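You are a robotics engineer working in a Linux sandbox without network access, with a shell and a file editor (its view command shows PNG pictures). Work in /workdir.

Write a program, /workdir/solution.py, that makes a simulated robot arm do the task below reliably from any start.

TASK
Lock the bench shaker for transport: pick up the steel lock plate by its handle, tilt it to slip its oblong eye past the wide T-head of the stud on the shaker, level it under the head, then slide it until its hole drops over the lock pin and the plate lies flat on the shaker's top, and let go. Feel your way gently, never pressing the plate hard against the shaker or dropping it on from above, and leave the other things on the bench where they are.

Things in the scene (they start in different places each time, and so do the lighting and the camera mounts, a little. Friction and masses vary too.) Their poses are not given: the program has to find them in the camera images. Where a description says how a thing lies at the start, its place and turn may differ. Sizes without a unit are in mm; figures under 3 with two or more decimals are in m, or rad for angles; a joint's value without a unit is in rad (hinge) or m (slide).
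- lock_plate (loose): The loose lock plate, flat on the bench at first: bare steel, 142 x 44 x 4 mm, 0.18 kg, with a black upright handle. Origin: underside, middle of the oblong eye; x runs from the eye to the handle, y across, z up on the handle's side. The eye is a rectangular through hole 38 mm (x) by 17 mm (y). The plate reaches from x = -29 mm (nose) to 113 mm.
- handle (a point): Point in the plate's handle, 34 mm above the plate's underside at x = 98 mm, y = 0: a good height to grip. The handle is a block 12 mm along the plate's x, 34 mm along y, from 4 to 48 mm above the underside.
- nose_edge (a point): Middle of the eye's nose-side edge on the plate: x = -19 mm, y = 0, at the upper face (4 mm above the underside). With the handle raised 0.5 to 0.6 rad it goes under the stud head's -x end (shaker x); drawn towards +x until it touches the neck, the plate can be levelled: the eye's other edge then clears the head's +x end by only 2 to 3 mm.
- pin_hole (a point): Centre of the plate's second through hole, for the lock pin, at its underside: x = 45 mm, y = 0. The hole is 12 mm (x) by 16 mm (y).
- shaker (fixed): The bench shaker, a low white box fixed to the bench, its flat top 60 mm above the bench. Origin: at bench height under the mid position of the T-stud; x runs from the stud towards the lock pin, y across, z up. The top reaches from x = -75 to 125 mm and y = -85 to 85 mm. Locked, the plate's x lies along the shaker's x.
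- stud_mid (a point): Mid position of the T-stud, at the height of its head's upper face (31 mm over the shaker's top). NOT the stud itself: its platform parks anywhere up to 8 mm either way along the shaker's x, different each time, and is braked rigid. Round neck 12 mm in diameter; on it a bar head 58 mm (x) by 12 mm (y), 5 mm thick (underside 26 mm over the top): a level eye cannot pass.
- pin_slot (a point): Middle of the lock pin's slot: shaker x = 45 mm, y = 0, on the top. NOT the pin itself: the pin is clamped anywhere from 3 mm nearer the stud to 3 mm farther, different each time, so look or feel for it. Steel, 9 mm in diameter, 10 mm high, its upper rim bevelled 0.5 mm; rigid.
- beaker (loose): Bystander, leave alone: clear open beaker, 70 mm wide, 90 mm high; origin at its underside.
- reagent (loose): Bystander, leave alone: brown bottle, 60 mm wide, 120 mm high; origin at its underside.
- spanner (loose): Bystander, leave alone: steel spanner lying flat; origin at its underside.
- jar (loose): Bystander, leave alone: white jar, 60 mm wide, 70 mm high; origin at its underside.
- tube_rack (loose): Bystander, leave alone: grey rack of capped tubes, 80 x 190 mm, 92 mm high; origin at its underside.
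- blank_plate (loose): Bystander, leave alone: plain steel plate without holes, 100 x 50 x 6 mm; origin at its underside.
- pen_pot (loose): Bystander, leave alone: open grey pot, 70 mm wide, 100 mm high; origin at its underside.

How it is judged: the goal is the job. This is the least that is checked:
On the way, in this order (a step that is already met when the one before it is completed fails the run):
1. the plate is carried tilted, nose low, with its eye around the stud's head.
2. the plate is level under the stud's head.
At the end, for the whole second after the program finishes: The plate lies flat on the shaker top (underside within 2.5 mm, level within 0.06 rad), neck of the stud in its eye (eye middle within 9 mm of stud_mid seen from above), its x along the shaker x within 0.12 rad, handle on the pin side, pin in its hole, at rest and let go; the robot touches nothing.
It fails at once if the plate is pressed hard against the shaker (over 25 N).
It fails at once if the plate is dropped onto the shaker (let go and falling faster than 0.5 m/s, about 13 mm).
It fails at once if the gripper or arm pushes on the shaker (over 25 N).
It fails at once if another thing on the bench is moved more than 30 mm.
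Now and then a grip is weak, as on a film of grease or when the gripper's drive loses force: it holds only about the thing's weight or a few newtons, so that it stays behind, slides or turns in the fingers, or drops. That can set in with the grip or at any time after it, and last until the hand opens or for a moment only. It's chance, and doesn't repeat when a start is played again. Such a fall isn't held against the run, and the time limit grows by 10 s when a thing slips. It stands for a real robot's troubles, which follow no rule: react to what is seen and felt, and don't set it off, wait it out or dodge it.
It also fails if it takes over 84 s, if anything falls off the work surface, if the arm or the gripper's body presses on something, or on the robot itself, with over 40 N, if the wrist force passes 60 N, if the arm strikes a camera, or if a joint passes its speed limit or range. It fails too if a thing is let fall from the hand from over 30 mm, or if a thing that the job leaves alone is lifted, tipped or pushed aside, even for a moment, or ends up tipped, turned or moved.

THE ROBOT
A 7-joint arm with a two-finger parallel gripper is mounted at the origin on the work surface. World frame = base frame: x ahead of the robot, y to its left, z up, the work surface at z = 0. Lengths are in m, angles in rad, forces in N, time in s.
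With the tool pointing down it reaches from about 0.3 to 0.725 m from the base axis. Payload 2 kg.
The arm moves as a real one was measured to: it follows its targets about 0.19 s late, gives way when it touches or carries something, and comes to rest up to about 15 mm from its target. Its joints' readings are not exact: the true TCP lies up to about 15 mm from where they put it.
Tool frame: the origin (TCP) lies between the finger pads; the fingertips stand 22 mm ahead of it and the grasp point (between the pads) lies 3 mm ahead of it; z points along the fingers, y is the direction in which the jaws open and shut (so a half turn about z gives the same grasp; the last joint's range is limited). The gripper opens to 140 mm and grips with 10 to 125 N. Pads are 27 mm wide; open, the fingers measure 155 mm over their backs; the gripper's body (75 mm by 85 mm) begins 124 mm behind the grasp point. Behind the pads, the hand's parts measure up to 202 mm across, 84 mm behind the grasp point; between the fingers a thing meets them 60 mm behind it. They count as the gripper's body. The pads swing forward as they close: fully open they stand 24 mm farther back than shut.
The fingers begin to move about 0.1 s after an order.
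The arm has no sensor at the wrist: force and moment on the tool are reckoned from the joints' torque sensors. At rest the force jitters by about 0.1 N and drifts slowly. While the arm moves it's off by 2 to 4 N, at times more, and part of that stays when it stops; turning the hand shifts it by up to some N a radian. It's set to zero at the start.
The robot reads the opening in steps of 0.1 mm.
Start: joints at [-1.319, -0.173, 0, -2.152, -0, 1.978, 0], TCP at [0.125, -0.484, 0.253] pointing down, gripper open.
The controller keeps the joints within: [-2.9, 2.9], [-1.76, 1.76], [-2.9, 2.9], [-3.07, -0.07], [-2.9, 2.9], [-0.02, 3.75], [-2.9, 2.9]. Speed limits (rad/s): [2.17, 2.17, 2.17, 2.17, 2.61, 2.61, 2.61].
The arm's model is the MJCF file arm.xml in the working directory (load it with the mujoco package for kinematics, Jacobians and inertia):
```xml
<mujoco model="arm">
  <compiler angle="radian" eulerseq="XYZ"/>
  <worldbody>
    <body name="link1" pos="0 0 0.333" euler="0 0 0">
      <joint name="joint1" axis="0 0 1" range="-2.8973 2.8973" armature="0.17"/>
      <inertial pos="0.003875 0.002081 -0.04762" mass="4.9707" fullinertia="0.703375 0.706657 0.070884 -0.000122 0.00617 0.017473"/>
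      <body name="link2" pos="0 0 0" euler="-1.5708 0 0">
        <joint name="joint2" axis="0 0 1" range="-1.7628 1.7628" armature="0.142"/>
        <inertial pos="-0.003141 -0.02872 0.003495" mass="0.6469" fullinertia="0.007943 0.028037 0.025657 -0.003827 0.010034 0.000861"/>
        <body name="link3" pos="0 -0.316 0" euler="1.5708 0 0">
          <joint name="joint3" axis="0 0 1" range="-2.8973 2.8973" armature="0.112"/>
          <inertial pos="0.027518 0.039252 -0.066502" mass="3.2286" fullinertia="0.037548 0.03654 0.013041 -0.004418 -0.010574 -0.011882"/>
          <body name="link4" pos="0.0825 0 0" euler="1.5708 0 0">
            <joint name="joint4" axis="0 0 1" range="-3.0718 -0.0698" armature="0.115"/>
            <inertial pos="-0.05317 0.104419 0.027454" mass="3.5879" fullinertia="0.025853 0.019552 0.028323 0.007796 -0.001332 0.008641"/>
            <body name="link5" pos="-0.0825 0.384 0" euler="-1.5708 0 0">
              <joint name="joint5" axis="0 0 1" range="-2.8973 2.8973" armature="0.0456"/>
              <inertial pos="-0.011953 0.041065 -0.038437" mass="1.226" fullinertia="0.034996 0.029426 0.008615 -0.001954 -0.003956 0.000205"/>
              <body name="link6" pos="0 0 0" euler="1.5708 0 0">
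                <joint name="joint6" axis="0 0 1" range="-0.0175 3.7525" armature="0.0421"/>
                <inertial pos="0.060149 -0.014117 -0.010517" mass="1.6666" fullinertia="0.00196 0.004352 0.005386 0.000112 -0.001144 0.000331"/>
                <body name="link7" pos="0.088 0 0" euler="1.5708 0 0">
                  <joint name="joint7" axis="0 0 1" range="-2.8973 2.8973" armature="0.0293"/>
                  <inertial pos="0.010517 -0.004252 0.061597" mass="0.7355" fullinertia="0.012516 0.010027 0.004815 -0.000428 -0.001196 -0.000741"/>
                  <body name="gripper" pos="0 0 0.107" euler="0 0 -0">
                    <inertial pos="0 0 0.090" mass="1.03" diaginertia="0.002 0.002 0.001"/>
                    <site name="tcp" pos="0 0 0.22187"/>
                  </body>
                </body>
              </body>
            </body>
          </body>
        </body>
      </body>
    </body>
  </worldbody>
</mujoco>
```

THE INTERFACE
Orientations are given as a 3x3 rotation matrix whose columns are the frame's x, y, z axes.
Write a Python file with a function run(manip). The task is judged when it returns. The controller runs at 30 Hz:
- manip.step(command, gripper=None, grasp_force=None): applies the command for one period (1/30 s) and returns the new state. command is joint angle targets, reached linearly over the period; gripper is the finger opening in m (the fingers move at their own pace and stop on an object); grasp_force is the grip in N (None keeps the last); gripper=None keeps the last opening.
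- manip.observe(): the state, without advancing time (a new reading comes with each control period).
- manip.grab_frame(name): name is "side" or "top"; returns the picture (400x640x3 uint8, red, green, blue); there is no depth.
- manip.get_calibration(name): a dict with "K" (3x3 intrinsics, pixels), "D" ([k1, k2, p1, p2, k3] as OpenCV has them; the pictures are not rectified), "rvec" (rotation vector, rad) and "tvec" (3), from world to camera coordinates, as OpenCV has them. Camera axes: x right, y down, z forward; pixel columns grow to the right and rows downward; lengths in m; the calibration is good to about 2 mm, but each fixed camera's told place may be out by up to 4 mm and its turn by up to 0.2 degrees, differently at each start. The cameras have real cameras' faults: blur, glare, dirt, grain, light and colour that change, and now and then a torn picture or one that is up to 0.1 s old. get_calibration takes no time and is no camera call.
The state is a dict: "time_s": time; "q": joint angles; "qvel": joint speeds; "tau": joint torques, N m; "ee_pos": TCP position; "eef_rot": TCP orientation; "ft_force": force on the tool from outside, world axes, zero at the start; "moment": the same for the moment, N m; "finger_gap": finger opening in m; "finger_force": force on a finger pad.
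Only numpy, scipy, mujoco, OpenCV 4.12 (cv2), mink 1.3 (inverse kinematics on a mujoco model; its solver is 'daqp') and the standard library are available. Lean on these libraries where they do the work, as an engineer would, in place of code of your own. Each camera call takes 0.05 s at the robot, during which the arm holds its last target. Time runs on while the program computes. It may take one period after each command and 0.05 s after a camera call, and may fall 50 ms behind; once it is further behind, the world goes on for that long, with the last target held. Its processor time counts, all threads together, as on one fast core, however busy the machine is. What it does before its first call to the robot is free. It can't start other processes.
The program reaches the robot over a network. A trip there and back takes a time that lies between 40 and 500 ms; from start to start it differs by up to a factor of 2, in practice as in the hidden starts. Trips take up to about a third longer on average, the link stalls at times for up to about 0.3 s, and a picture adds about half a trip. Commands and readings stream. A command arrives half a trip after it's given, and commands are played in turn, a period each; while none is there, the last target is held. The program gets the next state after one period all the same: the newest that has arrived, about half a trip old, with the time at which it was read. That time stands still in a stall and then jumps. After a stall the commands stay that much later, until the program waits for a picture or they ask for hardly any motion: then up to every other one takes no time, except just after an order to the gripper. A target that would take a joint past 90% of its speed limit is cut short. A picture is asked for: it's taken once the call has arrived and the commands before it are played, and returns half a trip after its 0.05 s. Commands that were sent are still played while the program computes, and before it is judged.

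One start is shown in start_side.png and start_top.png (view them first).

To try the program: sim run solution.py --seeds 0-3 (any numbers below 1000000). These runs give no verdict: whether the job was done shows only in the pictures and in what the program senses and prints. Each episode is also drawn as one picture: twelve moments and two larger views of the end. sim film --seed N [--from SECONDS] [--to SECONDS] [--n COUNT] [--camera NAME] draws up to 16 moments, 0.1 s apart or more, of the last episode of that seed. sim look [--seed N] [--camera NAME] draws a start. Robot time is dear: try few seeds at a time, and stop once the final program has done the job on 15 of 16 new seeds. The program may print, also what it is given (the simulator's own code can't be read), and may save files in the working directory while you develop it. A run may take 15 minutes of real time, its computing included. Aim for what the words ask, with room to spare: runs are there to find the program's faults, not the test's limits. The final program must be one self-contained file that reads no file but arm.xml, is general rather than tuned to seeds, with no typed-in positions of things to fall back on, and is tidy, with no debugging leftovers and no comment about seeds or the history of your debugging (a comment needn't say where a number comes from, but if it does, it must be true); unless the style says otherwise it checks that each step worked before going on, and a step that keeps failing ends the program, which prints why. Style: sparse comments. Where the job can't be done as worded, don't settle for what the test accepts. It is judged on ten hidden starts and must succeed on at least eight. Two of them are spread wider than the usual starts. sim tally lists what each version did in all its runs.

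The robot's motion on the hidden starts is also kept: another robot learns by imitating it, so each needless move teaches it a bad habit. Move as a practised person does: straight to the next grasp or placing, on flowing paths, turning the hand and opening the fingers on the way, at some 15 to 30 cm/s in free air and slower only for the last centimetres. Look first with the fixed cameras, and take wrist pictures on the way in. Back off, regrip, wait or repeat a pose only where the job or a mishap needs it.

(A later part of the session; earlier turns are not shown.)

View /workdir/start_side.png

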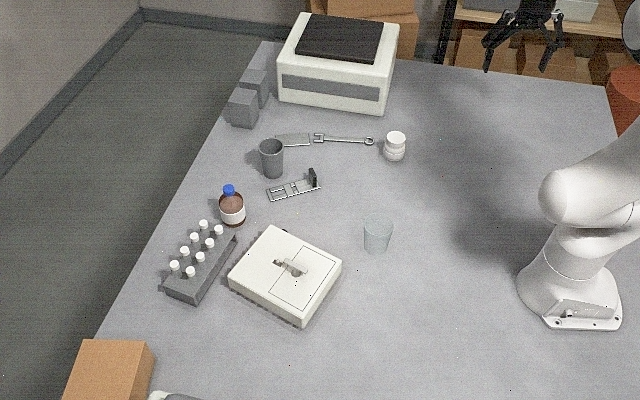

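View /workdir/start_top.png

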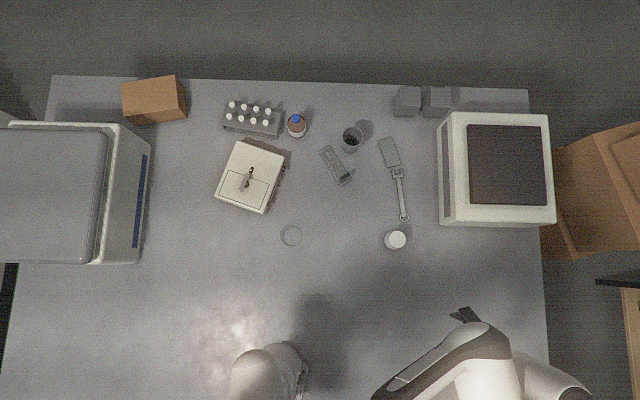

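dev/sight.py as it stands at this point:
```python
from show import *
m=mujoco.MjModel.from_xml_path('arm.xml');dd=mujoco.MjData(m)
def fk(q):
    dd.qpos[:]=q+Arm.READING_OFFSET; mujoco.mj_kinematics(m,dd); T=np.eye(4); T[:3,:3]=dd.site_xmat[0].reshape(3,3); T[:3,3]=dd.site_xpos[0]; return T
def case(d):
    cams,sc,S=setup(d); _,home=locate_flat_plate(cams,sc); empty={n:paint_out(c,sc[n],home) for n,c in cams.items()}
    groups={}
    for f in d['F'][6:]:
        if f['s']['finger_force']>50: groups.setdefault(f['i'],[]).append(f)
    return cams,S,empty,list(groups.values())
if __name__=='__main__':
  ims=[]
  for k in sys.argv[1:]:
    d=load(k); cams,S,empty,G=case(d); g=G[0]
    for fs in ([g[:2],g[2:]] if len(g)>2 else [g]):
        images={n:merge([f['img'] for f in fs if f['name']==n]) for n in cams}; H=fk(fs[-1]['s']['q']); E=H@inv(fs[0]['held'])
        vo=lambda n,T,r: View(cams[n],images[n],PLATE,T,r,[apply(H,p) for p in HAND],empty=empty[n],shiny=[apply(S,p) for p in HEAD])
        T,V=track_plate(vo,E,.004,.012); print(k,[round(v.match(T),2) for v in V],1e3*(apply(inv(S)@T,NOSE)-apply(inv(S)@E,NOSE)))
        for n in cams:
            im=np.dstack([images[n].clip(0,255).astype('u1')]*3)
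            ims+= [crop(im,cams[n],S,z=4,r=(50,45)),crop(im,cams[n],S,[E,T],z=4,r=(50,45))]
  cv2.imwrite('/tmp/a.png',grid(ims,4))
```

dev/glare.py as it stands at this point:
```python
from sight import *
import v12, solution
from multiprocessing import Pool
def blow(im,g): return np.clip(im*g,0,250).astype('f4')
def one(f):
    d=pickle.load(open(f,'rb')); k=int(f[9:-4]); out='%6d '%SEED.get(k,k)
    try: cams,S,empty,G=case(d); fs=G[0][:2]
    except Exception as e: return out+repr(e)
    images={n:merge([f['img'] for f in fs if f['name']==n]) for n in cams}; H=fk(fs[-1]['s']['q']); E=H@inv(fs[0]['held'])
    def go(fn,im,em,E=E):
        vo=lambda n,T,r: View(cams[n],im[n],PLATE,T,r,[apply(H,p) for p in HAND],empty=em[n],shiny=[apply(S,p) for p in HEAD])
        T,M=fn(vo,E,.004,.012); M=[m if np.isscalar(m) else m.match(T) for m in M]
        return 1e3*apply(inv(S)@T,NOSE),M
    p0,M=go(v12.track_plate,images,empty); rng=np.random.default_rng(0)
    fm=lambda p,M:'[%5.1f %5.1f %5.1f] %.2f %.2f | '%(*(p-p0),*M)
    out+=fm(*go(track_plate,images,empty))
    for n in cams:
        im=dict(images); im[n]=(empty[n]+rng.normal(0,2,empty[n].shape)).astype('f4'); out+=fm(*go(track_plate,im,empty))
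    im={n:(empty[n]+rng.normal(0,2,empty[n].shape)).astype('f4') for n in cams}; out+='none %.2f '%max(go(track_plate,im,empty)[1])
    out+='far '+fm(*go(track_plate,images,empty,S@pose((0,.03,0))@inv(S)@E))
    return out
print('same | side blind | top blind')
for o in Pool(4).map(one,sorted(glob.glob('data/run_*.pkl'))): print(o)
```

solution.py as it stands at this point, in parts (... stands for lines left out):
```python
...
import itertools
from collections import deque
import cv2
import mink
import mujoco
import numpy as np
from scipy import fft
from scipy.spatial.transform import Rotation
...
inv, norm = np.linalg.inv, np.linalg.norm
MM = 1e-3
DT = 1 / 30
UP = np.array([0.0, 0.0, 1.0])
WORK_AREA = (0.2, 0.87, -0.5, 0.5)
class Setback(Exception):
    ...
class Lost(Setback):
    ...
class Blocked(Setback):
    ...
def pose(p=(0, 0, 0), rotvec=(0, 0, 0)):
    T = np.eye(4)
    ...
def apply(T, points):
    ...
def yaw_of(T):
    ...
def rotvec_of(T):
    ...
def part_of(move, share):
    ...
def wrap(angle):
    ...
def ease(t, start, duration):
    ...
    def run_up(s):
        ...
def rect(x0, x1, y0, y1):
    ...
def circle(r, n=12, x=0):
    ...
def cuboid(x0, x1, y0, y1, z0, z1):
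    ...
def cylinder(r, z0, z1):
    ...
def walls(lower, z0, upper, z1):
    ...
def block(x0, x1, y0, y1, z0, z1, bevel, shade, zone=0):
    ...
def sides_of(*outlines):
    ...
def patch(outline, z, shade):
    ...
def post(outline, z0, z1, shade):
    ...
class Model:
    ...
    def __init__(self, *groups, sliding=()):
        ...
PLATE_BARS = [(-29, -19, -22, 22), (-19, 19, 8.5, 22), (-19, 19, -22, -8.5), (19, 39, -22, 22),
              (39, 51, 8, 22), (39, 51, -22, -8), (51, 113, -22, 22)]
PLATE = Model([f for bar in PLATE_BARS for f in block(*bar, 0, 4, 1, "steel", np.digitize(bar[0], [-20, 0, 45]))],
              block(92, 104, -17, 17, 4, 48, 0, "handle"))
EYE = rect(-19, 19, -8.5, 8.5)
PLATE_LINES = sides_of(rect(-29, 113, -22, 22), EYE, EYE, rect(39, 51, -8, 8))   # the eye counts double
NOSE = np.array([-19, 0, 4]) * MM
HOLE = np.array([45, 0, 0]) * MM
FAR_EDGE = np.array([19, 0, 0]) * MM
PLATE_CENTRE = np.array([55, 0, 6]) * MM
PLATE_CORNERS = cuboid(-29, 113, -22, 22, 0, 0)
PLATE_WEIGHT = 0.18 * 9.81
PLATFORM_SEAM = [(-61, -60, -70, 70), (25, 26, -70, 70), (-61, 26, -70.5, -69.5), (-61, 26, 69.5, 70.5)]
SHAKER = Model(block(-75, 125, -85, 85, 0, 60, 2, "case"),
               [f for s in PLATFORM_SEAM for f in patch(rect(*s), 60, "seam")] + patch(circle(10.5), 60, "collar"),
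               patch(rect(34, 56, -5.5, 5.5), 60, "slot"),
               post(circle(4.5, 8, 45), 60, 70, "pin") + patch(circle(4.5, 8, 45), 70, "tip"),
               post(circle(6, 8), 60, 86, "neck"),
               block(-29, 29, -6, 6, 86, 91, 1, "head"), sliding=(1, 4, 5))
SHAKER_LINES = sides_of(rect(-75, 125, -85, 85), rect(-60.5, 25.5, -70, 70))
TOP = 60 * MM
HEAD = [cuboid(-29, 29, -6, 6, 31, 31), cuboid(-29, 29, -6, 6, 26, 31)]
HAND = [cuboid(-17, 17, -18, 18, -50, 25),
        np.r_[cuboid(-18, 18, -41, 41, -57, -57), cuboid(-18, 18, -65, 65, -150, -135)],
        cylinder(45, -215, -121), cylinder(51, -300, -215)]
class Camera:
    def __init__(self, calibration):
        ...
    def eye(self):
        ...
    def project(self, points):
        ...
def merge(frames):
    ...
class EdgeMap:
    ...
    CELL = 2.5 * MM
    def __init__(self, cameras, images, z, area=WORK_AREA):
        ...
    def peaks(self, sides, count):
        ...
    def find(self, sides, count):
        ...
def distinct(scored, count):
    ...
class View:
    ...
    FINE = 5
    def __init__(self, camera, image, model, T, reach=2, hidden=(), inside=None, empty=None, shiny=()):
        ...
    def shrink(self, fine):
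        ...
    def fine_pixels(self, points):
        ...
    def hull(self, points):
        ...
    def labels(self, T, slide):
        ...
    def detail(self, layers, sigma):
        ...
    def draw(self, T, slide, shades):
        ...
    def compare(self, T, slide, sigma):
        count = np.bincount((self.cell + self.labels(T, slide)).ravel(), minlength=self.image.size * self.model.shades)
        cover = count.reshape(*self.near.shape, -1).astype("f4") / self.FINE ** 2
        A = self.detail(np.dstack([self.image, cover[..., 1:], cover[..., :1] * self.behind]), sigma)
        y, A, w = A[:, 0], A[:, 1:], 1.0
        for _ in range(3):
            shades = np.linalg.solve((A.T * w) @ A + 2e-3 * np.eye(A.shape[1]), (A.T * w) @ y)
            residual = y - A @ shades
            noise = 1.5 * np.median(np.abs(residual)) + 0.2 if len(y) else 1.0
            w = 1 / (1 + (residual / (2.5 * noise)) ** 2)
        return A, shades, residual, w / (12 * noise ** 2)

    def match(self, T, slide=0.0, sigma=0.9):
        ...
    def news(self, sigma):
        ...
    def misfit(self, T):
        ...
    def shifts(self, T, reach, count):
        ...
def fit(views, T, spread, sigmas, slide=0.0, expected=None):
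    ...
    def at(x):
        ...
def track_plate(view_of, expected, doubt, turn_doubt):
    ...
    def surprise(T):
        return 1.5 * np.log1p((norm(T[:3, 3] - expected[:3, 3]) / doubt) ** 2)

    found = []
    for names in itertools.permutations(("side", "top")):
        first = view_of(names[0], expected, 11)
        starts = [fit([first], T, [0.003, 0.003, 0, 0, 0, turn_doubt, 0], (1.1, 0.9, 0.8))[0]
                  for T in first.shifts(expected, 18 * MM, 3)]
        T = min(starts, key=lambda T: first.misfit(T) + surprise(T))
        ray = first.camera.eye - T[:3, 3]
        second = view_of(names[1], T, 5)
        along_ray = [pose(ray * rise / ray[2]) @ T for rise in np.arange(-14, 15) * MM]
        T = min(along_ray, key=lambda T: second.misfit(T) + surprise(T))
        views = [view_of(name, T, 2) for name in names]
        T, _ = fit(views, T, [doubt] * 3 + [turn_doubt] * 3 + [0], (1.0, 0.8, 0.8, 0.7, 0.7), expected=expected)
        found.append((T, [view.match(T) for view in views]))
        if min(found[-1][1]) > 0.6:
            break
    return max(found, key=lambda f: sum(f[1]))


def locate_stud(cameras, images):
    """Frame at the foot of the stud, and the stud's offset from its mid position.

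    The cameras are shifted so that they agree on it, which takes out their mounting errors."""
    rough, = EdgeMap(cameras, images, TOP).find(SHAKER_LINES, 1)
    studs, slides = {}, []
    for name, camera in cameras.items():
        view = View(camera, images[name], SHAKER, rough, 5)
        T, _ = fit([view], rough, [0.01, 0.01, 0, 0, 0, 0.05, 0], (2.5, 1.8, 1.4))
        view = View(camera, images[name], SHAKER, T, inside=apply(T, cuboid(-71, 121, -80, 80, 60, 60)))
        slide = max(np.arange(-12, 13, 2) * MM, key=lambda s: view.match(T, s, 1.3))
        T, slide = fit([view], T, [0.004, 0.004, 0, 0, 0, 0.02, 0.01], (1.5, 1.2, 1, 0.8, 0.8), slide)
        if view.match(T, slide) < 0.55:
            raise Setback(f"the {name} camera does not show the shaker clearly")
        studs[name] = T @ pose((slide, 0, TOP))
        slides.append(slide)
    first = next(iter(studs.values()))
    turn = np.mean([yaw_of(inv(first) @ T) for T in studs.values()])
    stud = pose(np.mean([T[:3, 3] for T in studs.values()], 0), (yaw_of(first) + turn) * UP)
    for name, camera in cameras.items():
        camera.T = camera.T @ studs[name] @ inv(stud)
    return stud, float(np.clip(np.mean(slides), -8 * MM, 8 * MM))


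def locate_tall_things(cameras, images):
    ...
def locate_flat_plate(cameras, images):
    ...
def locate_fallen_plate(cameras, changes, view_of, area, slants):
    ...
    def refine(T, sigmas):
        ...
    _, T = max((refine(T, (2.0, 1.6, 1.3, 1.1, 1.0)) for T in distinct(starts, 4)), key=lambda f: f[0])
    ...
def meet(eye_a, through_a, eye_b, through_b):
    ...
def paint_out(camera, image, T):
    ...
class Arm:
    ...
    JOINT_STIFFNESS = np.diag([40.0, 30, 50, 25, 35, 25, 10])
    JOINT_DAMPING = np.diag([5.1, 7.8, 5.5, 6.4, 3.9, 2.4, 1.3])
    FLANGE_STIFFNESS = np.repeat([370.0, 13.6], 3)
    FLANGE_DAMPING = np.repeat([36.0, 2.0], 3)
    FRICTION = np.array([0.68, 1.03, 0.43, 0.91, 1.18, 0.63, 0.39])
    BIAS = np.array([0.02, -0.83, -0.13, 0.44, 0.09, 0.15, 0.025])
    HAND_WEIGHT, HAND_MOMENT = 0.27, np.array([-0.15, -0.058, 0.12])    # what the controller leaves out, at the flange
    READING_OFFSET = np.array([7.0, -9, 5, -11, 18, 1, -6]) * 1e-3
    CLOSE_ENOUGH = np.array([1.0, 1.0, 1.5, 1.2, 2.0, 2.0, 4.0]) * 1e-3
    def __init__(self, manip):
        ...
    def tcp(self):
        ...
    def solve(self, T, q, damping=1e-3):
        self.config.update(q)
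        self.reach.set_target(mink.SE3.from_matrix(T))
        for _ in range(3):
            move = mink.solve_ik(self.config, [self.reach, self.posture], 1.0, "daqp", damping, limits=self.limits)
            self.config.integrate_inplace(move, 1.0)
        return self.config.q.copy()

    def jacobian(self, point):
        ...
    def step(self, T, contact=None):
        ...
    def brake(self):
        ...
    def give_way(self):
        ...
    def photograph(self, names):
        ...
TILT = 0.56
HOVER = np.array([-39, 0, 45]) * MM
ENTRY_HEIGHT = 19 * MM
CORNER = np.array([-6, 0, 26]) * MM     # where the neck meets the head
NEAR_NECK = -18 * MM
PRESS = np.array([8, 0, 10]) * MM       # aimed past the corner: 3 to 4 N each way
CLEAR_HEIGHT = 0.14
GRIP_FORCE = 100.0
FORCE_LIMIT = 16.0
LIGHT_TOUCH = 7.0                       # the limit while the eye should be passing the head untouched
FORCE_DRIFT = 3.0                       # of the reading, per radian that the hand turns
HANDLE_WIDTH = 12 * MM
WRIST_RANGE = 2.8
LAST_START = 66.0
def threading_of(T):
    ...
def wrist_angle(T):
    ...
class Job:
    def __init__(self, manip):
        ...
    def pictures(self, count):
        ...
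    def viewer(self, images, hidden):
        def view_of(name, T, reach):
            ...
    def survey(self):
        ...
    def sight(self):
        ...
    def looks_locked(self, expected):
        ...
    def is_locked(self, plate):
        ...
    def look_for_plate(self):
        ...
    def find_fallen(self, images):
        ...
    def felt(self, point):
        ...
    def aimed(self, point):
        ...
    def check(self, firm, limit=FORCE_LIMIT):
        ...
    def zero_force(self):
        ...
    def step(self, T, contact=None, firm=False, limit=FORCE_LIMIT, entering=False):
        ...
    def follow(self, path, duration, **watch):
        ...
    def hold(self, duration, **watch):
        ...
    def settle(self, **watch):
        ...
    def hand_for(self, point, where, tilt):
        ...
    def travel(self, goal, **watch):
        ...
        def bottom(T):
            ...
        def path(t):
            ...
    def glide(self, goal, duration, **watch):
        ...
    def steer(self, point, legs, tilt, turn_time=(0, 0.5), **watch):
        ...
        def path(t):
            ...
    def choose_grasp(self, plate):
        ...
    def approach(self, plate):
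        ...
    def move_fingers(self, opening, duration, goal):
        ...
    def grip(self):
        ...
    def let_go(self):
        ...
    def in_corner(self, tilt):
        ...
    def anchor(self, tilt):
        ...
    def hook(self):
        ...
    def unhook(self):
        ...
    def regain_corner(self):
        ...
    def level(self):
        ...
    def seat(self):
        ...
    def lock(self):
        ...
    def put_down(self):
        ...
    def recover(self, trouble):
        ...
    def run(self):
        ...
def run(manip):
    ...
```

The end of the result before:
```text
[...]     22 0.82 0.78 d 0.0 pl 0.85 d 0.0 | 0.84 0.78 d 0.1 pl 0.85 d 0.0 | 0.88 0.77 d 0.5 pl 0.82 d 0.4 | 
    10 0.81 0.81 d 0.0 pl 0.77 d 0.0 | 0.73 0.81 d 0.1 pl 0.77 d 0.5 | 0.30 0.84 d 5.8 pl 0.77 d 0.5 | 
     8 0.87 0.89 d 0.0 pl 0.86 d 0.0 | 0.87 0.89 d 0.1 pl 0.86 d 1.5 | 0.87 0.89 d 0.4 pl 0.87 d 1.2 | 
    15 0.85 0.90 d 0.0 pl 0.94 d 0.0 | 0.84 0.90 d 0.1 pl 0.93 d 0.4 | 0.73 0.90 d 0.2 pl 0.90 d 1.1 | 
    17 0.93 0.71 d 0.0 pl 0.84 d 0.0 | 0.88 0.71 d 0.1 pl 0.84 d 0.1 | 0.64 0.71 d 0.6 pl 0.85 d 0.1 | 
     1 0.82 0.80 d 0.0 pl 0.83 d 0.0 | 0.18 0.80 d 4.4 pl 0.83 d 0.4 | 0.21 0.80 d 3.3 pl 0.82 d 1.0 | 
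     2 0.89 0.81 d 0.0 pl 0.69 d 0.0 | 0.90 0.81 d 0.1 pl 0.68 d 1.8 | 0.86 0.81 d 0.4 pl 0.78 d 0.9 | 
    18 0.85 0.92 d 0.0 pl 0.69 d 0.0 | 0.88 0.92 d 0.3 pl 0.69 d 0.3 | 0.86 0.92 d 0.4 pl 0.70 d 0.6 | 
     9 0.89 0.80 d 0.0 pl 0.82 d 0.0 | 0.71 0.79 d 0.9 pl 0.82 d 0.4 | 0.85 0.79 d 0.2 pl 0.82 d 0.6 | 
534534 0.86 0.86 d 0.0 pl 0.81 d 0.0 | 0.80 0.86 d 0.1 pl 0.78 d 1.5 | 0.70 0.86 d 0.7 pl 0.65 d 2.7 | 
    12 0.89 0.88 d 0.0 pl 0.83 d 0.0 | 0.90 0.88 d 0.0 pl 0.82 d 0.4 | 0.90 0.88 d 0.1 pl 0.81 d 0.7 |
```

```bash
cd /workdir && python - <<'E'
s=open('solution.py').read()
def rep(a,b):
    global s
    assert s.count(a)==1,a
    s=s.replace(a,b)
rep("found.append((T, [view.match(T) for view in views]))","found.append((T, [max(view.match(T), 0) for view in views]))")
a=s.index('def locate_stud'); b=s.index("    first = next(iter(studs.values()))")
s=s[:a]+'''def locate_stud(cameras, images, needed=2):
    """Frame at the foot of the stud, and the stud's offset from its mid position.

    `needed` cameras must show the stud clearly; the other goes by the shaker's outline.
    The cameras are shifted so that they agree on it, which takes out their mounting errors."""
    rough, = EdgeMap(cameras, images, TOP).find(SHAKER_LINES, 1)
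    shakers, slides = {}, {}
    for name, camera in cameras.items():
        view = View(camera, images[name], SHAKER, rough, 5)
        T = shakers[name] = fit([view], rough, [0.01, 0.01, 0, 0, 0, 0.05, 0], (2.5, 1.8, 1.4))[0]
        view = View(camera, images[name], SHAKER, T, inside=apply(T, cuboid(-71, 121, -80, 80, 60, 60)))
        slide = max(np.arange(-12, 13, 2) * MM, key=lambda s: view.match(T, s, 1.3))
        T, slide = fit([view], T, [0.004, 0.004, 0, 0, 0, 0.02, 0.01], (1.5, 1.2, 1, 0.8, 0.8), slide)
        if view.match(T, slide) > 0.55:
            shakers[name], slides[name] = T, slide
    if len(slides) < needed:
        raise Setback("the shaker does not show clearly")
    slide = np.mean(list(slides.values()))
    studs = {name: T @ pose((slides.get(name, slide), 0, TOP)) for name, T in shakers.items()}
'''+s[b:]
rep("float(np.clip(np.mean(slides), -8","float(np.clip(slide, -8")
rep('''        for _ in range(3):
            images = self.pictures(3)
            try:
                self.stud, self.stud_offset = locate_stud(self.cameras, images)
            except Setback as trouble:
                print(trouble)
''','''        for needed in (2, 1, 1):
            images = self.pictures(3)
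            try:
                self.stud, self.stud_offset = locate_stud(self.cameras, images, needed)
            except Setback as trouble:
                print(f"Setback: {trouble}.")
''')
open('solution.py','w').write(s)
E
cat > dev/glare.py <<'E'
from sight import *
import v12
from multiprocessing import Pool
def one(f):
    d=pickle.load(open(f,'rb')); k=int(f[9:-4]); out='%6d '%SEED.get(k,k); p0=None
    if not any(f['s']['finger_force']>50 for f in d['F']): return out
    fs=case(d)[3][0][:2]; H=fk(fs[-1]['s']['q']); E=H@inv(fs[0]['held'])
    for gains in ((1,1),(1.3,1),(1.7,1),(1,1.3),(1,1.7)):
        cams={c:Camera(d['cal'][c]) for c in d['cal']}; G=dict(zip(cams,gains))
        get=lambda F,c: merge([np.minimum(f['img']*float(G[c]),255) for f in F if f['name']==c])
        sc={c:get(d['F'][:6],c) for c in cams}; im={c:get(fs,c) for c in cams}
        try: S,sl=locate_stud(cams,sc); flag=' '
        except Setback: S,sl=locate_stud(cams,sc,1); flag='*'
        _,home=locate_flat_plate(cams,sc); em={n:paint_out(c,sc[n],home) for n,c in cams.items()}
        vo=lambda n,T,r: View(cams[n],im[n],PLATE,T,r,[apply(H,p) for p in HAND],empty=em[n],shiny=[apply(S,p) for p in HEAD])
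        T,M=track_plate(vo,E,.004,.012); p=1e3*apply(inv(S)@T,NOSE)
        To,V=v12.track_plate(vo,E,.004,.012); po=1e3*apply(inv(S)@To,NOSE)
        if p0 is None: p0=po
        out+='%s%4.1f %4.1f %4.1f %.2f %.2f (%4.1f%s)|'%(flag,*(p-p0),*sorted(M),(po-p0)[1],'R' if V[0].match(To)<.35 else ' ')
    return out
for o in Pool(4).map(one,sorted(glob.glob('data/run_*.pkl'))): print(o)
E
python dev/glare.py
```

```text
    19 
     3   0.0 -0.1  0.2 0.55 0.74 ( 0.0 )|  0.1 -0.1  0.0 0.52 0.71 (-0.1 )| -0.3  0.3 -0.2 0.53 0.65 ( 0.3 )|  0.3 -0.4 -0.6 0.54 0.74 (-0.0 )|  0.2 -0.5 -0.4 0.43 0.75 (-0.5 )|
     4   0.0  0.0  0.0 0.78 0.91 ( 0.0 )|  0.2  0.2 -1.0 0.77 0.90 ( 0.2 )|  0.2  0.2 -0.9 0.78 0.81 ( 0.2 )| -0.1  0.1 -0.3 0.78 0.91 ( 0.1 )| -0.1  0.1 -0.2 0.77 0.92 ( 0.1 )|
     6   0.0  0.0  0.0 0.78 0.89 ( 0.0 )| -0.1 -0.0 -0.1 0.73 0.88 (-0.0 )| -0.1  0.1 -0.2 0.52 0.89 ( 0.1 )| -0.1  0.2  0.2 0.78 0.86 ( 0.2 )| -0.0 -0.3 -0.3 0.78 0.81 (-0.3 )|
    23   0.0  0.0  0.0 0.89 0.92 ( 0.0 )|  0.1 -0.1 -0.5 0.89 0.91 (-0.1 )|  0.4  0.2 -0.8 0.81 0.89 ( 0.2 )|  0.2 -0.1 -0.5 0.89 0.92 (-0.1 )| -0.0 -0.2 -0.1 0.89 0.92 (-0.2 )|
    11   0.0  0.0  0.0 0.77 0.82 ( 0.0 )| -0.1  0.3  0.0 0.76 0.76 ( 0.3 )|  0.3  0.7 -1.1 0.76 0.83 ( 0.7 )|  0.1 -0.4 -0.7 0.78 0.82 (-0.4 )|  0.3 -0.8 -1.5 0.79 0.81 (-0.8 )|
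515534   0.0  0.0  0.0 0.22 0.93 ( 0.0 )| -0.2  3.3  4.1 0.29 0.90 ( 3.3 )| -0.7  0.4  0.7 0.31 0.82 ( 0.4 )|  0.0  0.3  0.7 0.42 0.93 ( 0.3 )|  0.1  1.4  2.2 0.33 0.93 ( 1.4 )|
     7   0.0  0.0  0.0 0.92 0.92 ( 0.0 )|  0.3  0.1 -0.5 0.87 0.92 ( 0.1 )| -0.2  0.0 -0.8 0.71 0.92 ( 0.0 )|  0.1 -0.0 -0.1 0.92 0.92 (-0.0 )|  0.2 -0.1 -0.3 0.91 0.92 (-0.1 )|
    13   0.0  0.0  0.0 0.67 0.89 ( 0.0 )| -0.1  0.1  0.1 0.67 0.89 ( 0.1 )|*-2.2 -2.7  6.1 0.64 0.83 (-2.7 )| -0.1  0.1  0.3 0.67 0.91 ( 0.1 )| -1.0  1.8  2.6 0.67 0.84 ( 1.8 )|
    20   0.0  0.0  0.0 0.84 0.89 ( 0.0 )|  0.0  0.0 -0.2 0.82 0.89 ( 0.0 )|  0.1  0.1 -0.3 0.73 0.90 ( 0.1 )| -0.1  0.2  0.4 0.85 0.89 ( 0.2 )|  0.0 -0.2 -0.5 0.84 0.86 (-0.2 )|
     0   0.0  0.0  0.0 0.72 0.84 ( 0.0 )| -0.0  0.1 -0.1 0.70 0.83 ( 0.1 )| -0.5 -0.5  2.2 0.65 0.84 (-0.5 )| -0.1 -0.0 -0.0 0.72 0.84 (-0.0 )| -0.1 -0.2 -0.1 0.73 0.85 (-0.2 )|
    21   0.0  0.0  0.0 0.81 0.90 ( 0.0 )|  0.0 -0.5  0.2 0.76 0.90 (-0.5 )| -0.1 -0.7  0.3 0.64 0.90 (-0.7 )| -0.1 -0.0 -0.1 0.81 0.92 (-0.0 )| -0.7  1.5  2.6 0.81 0.88 ( 1.5 )|
    16   0.0  0.0  0.0 0.90 0.96 ( 0.0 )| -0.4  0.2  0.2 0.90 0.95 ( 0.2 )|  0.6  0.1 -0.4 0.83 0.90 ( 0.1 )| -0.1  0.1  0.1 0.90 0.96 ( 0.1 )| -0.0  0.1  0.2 0.88 0.96 ( 0.1 )|
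     5   0.0  0.0  0.0 0.83 0.88 ( 0.0 )| -0.1  0.1 -0.6 0.83 0.85 ( 0.1 )| -0.2  0.2 -0.6 0.69 0.83 ( 0.2 )| -0.2  0.7  1.0 0.78 0.88 ( 0.7 )| -0.2  0.4  0.5 0.76 0.88 ( 0.4 )|
    14   0.0  0.0  0.0 0.65 0.95 ( 0.0 )| -0.3 -2.0 -2.9 0.64 0.86 (-2.0 )|* 3.5 -3.4  3.3 0.49 0.51 (-3.4 )| -0.0 -0.1 -0.8 0.67 0.95 (-0.1 )| -0.1 -0.8 -1.2 0.60 0.95 (-0.8 )|
    22   0.0  0.0  0.0 0.89 0.89 ( 0.0 )| -0.2  0.0  0.3 0.86 0.90 ( 0.0 )| -1.5  0.6  0.2 0.85 0.88 ( 0.6 )| -0.1  0.4  0.7 0.88 0.89 ( 0.4 )|  0.1  1.6  2.4 0.81 0.89 ( 1.6 )|
    10   0.0  0.0  0.0 0.82 0.85 ( 0.0 )| -0.3  0.1  0.4 0.81 0.85 ( 0.1 )|*-1.6  3.5 -10.8 0.65 0.77 ( 3.5 )| -0.4  0.3  0.7 0.76 0.82 ( 0.3 )|  0.2 -0.7 -0.6 0.67 0.82 (-0.7 )|
     8   0.0  0.2  0.5 0.48 0.84 ( 0.0 )| -0.2  0.2  0.2 0.46 0.80 ( 0.1 )| -0.7 -0.0  0.5 0.46 0.69 ( 0.1 )|  0.0  0.0 -0.0 0.47 0.84 ( 0.0 )|  0.1 -0.0 -0.0 0.41 0.84 (-0.0 )|
    15   0.0  0.0  0.0 0.92 0.93 ( 0.0 )|  0.4  0.4 -0.2 0.90 0.92 ( 0.4 )|  0.4  0.5 -0.1 0.70 0.92 ( 0.5 )|  0.1 -0.1 -0.2 0.92 0.93 (-0.1 )|  0.2 -0.3 -0.5 0.90 0.94 (-0.3 )|
    17   0.0  0.0  0.0 0.80 0.84 ( 0.0 )| -0.3  0.1  0.7 0.80 0.84 ( 0.1 )| -0.5  0.2  0.8 0.80 0.83 ( 0.2 )| -0.1  0.2 -0.1 0.78 0.83 ( 0.2 )|  0.1 -0.0 -0.0 0.67 0.84 (-0.0 )|
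     1   0.0 -0.1 -0.4 0.55 0.87 ( 0.0 )|* 1.4 -2.0  9.6 0.56 0.57 (-3.5 )|* 5.1 -4.1  5.1 0.48 0.51 (-4.1 )| -0.1  0.7  0.9 0.49 0.87 ( 0.7 )|* 0.4  4.1  6.9 0.33 0.87 ( 4.1 )|
     2   0.0  0.0  0.0 0.82 0.89 ( 0.0 )|  0.1  0.0 -0.5 0.79 0.89 ( 0.0 )|  0.1 -0.4 -1.5 0.72 0.88 (-0.4 )|  0.1 -0.0  0.0 0.82 0.89 (-0.0 )| -0.4  0.2  0.0 0.82 0.85 ( 0.2 )|
    18 
     9   0.0  0.0  0.0 0.70 0.88 ( 0.0 )|  0.0  0.5 -1.3 0.68 0.87 ( 0.5 )| -0.2  0.1 -0.5 0.70 0.86 ( 0.1 )| -0.1 -0.1 -0.0 0.51 0.88 (-0.1 )| -0.0  0.0  0.3 0.36 0.88 ( 0.0 )|
534534   0.0  0.0  0.0 0.43 0.90 ( 0.0 )|  0.1  0.7 -2.1 0.32 0.91 ( 2.5R)| -0.1 -0.0 -0.8 0.31 0.91 (-0.1R)|  0.0 -0.0 -0.0 0.41 0.90 (-0.0 )| -0.0 -0.2 -0.4 0.44 0.90 (-0.2 )|
    12
```

```bash
cd /workdir && sim run solution.py --seeds 110-117 | grep -v printed: | sed 's/peaks (.*limit)://'; sim tally | tail -1
```

```text
seed 110: ran (23.37 s, 1.24 s of it while the program computed)
   {'wrist_N': 6.76, 'joint_speed': 0.54}
    The shaker is locked.
seed 111: ran (24.12 s, 1.18 s of it while the program computed)
   {'wrist_N': 8.18, 'joint_speed': 0.44}
    The shaker is locked.
seed 112: ran (25.52 s, 1.62 s of it while the program computed)
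   {'wrist_N': 7.45, 'joint_speed': 0.48}
    The shaker is locked.
seed 113: ran (23.32 s, 1.32 s of it while the program computed)
   {'wrist_N': 8.86, 'joint_speed': 0.43}
    The shaker is locked.
seed 114: ran (23.58 s, 1.28 s of it while the program computed)
   {'wrist_N': 7.25, 'joint_speed': 0.47}
    The shaker is locked.
seed 115: ran (24.72 s, 1.27 s of it while the program computed)
   {'wrist_N': 7.55, 'joint_speed': 0.41}
    The shaker is locked.
seed 116: ran (24.41 s, 1.41 s of it while the program computed)
   {'wrist_N': 7.35, 'joint_speed': 0.51}
    The shaker is locked.
seed 117: ran (23.47 s, 1.39 s of it while the program computed)
   {'wrist_N': 7.1, 'joint_speed': 0.59}
    The shaker is locked.
seed 110 drawn, picture: /workdir/pics/film_93_110.png
seed 111 drawn, picture: /workdir/pics/film_93_111.png
seed 112 drawn, picture: /workdir/pics/film_93_112.png
seed 113 drawn, picture: /workdir/pics/film_93_113.png
seed 114 drawn, picture: /workdir/pics/film_93_114.png
seed 115 drawn, picture: /workdir/pics/film_93_115.png
seed 116 drawn, picture: /workdir/pics/film_93_116.png
seed 117 drawn, picture: /workdir/pics/film_93_117.png
8 run
version 14, solution.py as it stands: 8 runs, on seeds 110-117; peak wrist force 9 N, highest fall 0 mm, largest shift of a thing to be left alone 0 mm
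```

```bash
cd /workdir && sim run solution.py --seeds 118-125 | grep -v printed: | sed 's/peaks (.*limit)://'; sim tally | tail -1
python - <<'E'
import cv2,numpy as np,glob
t=[]
for s in range(110,126):
    im=cv2.imread(sorted(glob.glob(f'pics/film_*_{s}.png'))[-1])[675:,600:][220:410,150:370]
    im=cv2.resize(im,None,fx=2,fy=2,interpolation=cv2.INTER_CUBIC); cv2.putText(im,str(s),(5,20),0,.7,(0,255,255),2); t.append(im)
cv2.imwrite('/tmp/e.png',np.vstack([np.hstack(t[i:i+4]) for i in range(0,16,4)]))
E
```

View /tmp/e.png

```text
seed 118: ran (25.21 s, 1.33 s of it while the program computed)
   {'wrist_N': 7.62, 'joint_speed': 0.46}
    The shaker is locked.
seed 119: ran (22.51 s, 1.33 s of it while the program computed)
   {'wrist_N': 7.0, 'joint_speed': 0.32}
    The shaker is locked.
seed 120: ran (23.98 s, 1.18 s of it while the program computed)
   {'wrist_N': 7.66, 'joint_speed': 0.46}
    The shaker is locked.
seed 121: ran (23.74 s, 1.42 s of it while the program computed)
   {'wrist_N': 8.26, 'joint_speed': 0.4}
    The shaker is locked.
seed 122: ran (23.83 s, 1.42 s of it while the program computed)
   {'wrist_N': 7.1, 'joint_speed': 0.32}
    The shaker is locked.
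seed 123: ran (32.24 s, 1.4 s of it while the program computed)
   {'wrist_N': 8.92, 'joint_speed': 0.46}
    Setback: the grip has weakened.
    The shaker is locked.
seed 124: ran (23.93 s, 1.28 s of it while the program computed)
   {'wrist_N': 7.41, 'joint_speed': 0.45}
    The shaker is locked.
seed 125: ran (23.13 s, 1.55 s of it while the program computed)
   {'wrist_N': 6.97, 'joint_speed': 0.61}
    The shaker is locked.
seed 118 drawn, picture: /workdir/pics/film_101_118.png
seed 119 drawn, picture: /workdir/pics/film_101_119.png
seed 120 drawn, picture: /workdir/pics/film_101_120.png
seed 121 drawn, picture: /workdir/pics/film_101_121.png
seed 122 drawn, picture: /workdir/pics/film_101_122.png
seed 123 drawn, picture: /workdir/pics/film_101_123.png
seed 124 drawn, picture: /workdir/pics/film_101_124.png
seed 125 drawn, picture: /workdir/pics/film_101_125.png
8 run
version 14, solution.py as it stands: 16 runs, on seeds 110-125; peak wrist force 9 N, highest fall 0 mm, largest shift of a thing to be left alone 0 mm
```

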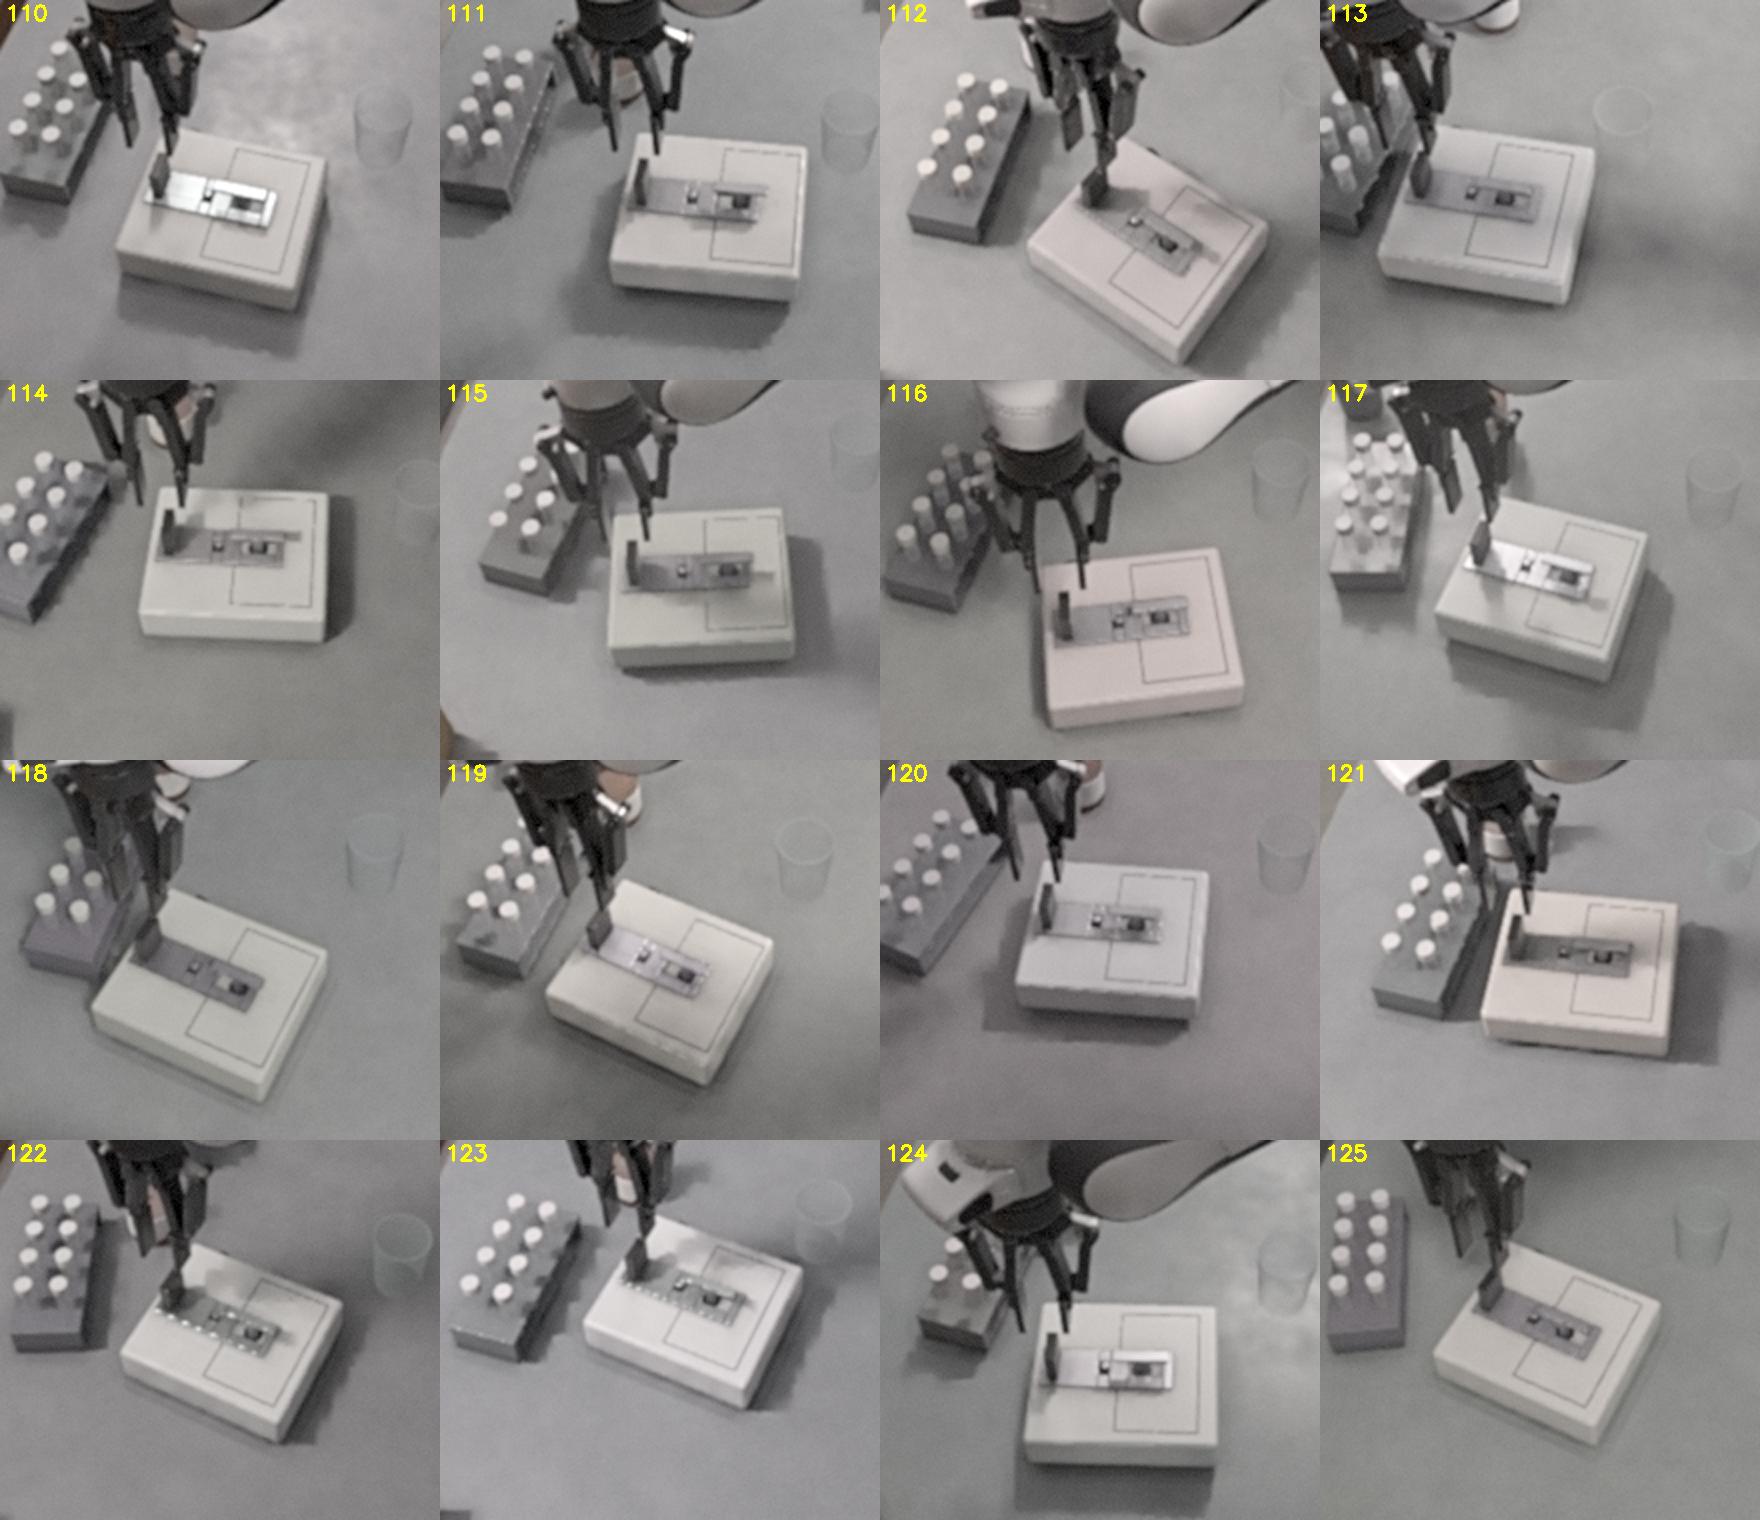

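View /workdir/pics/film_101_123.png

```bash
cd /workdir && grep -n -i -e dbg -e seed -e 'open(' -e 'print(' -e pickle solution.py; awk 'length>120' solution.py | wc -l; wc -l solution.py; sim tally | tail -3
```

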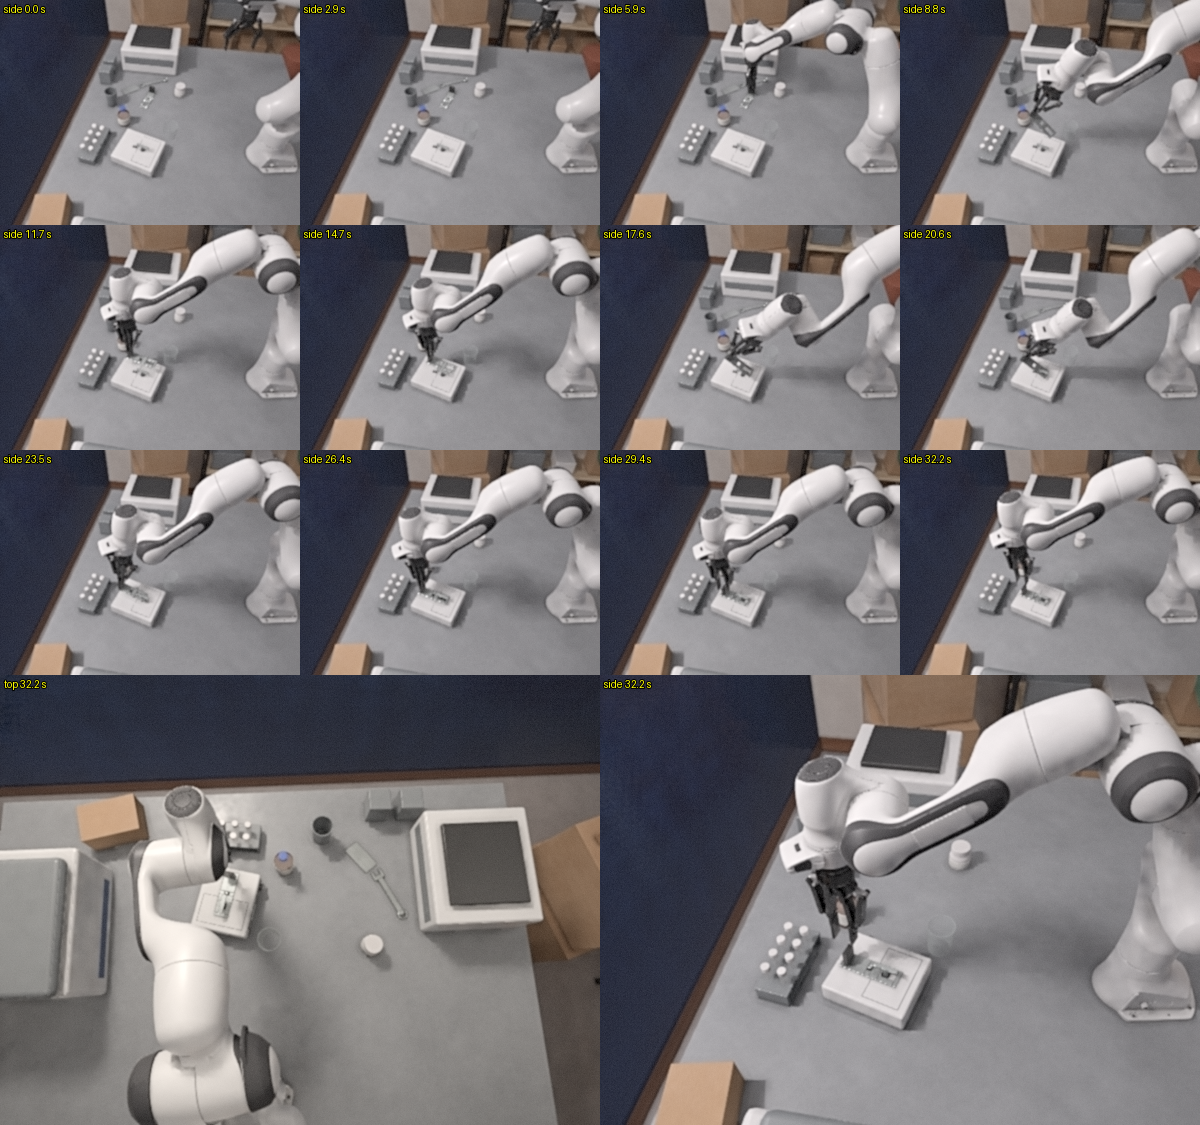

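```text
656:                print(f"Setback: {trouble}.")
902:            print("The eye missed the head.")
1002:            print(f"Setback: {trouble}.")
1026:                print("The plate does not look locked.")
1042:        print("The shaker is locked.")
1044:        print(f"Giving up: {trouble}.")
0
1044 solution.py
version 12, solution.py: 10 runs, on seeds 100-109; peak wrist force 10 N, highest fall 0 mm, largest shift of a thing to be left alone 0 mm
version 13, dev/logged.py: 2 runs, on seeds 103-104; peak wrist force 8 N, highest fall 0 mm, largest shift of a thing to be left alone 0 mm
version 14, solution.py as it stands: 16 runs, on seeds 110-125; peak wrist force 9 N, highest fall 0 mm, largest shift of a thing to be left alone 0 mm
```

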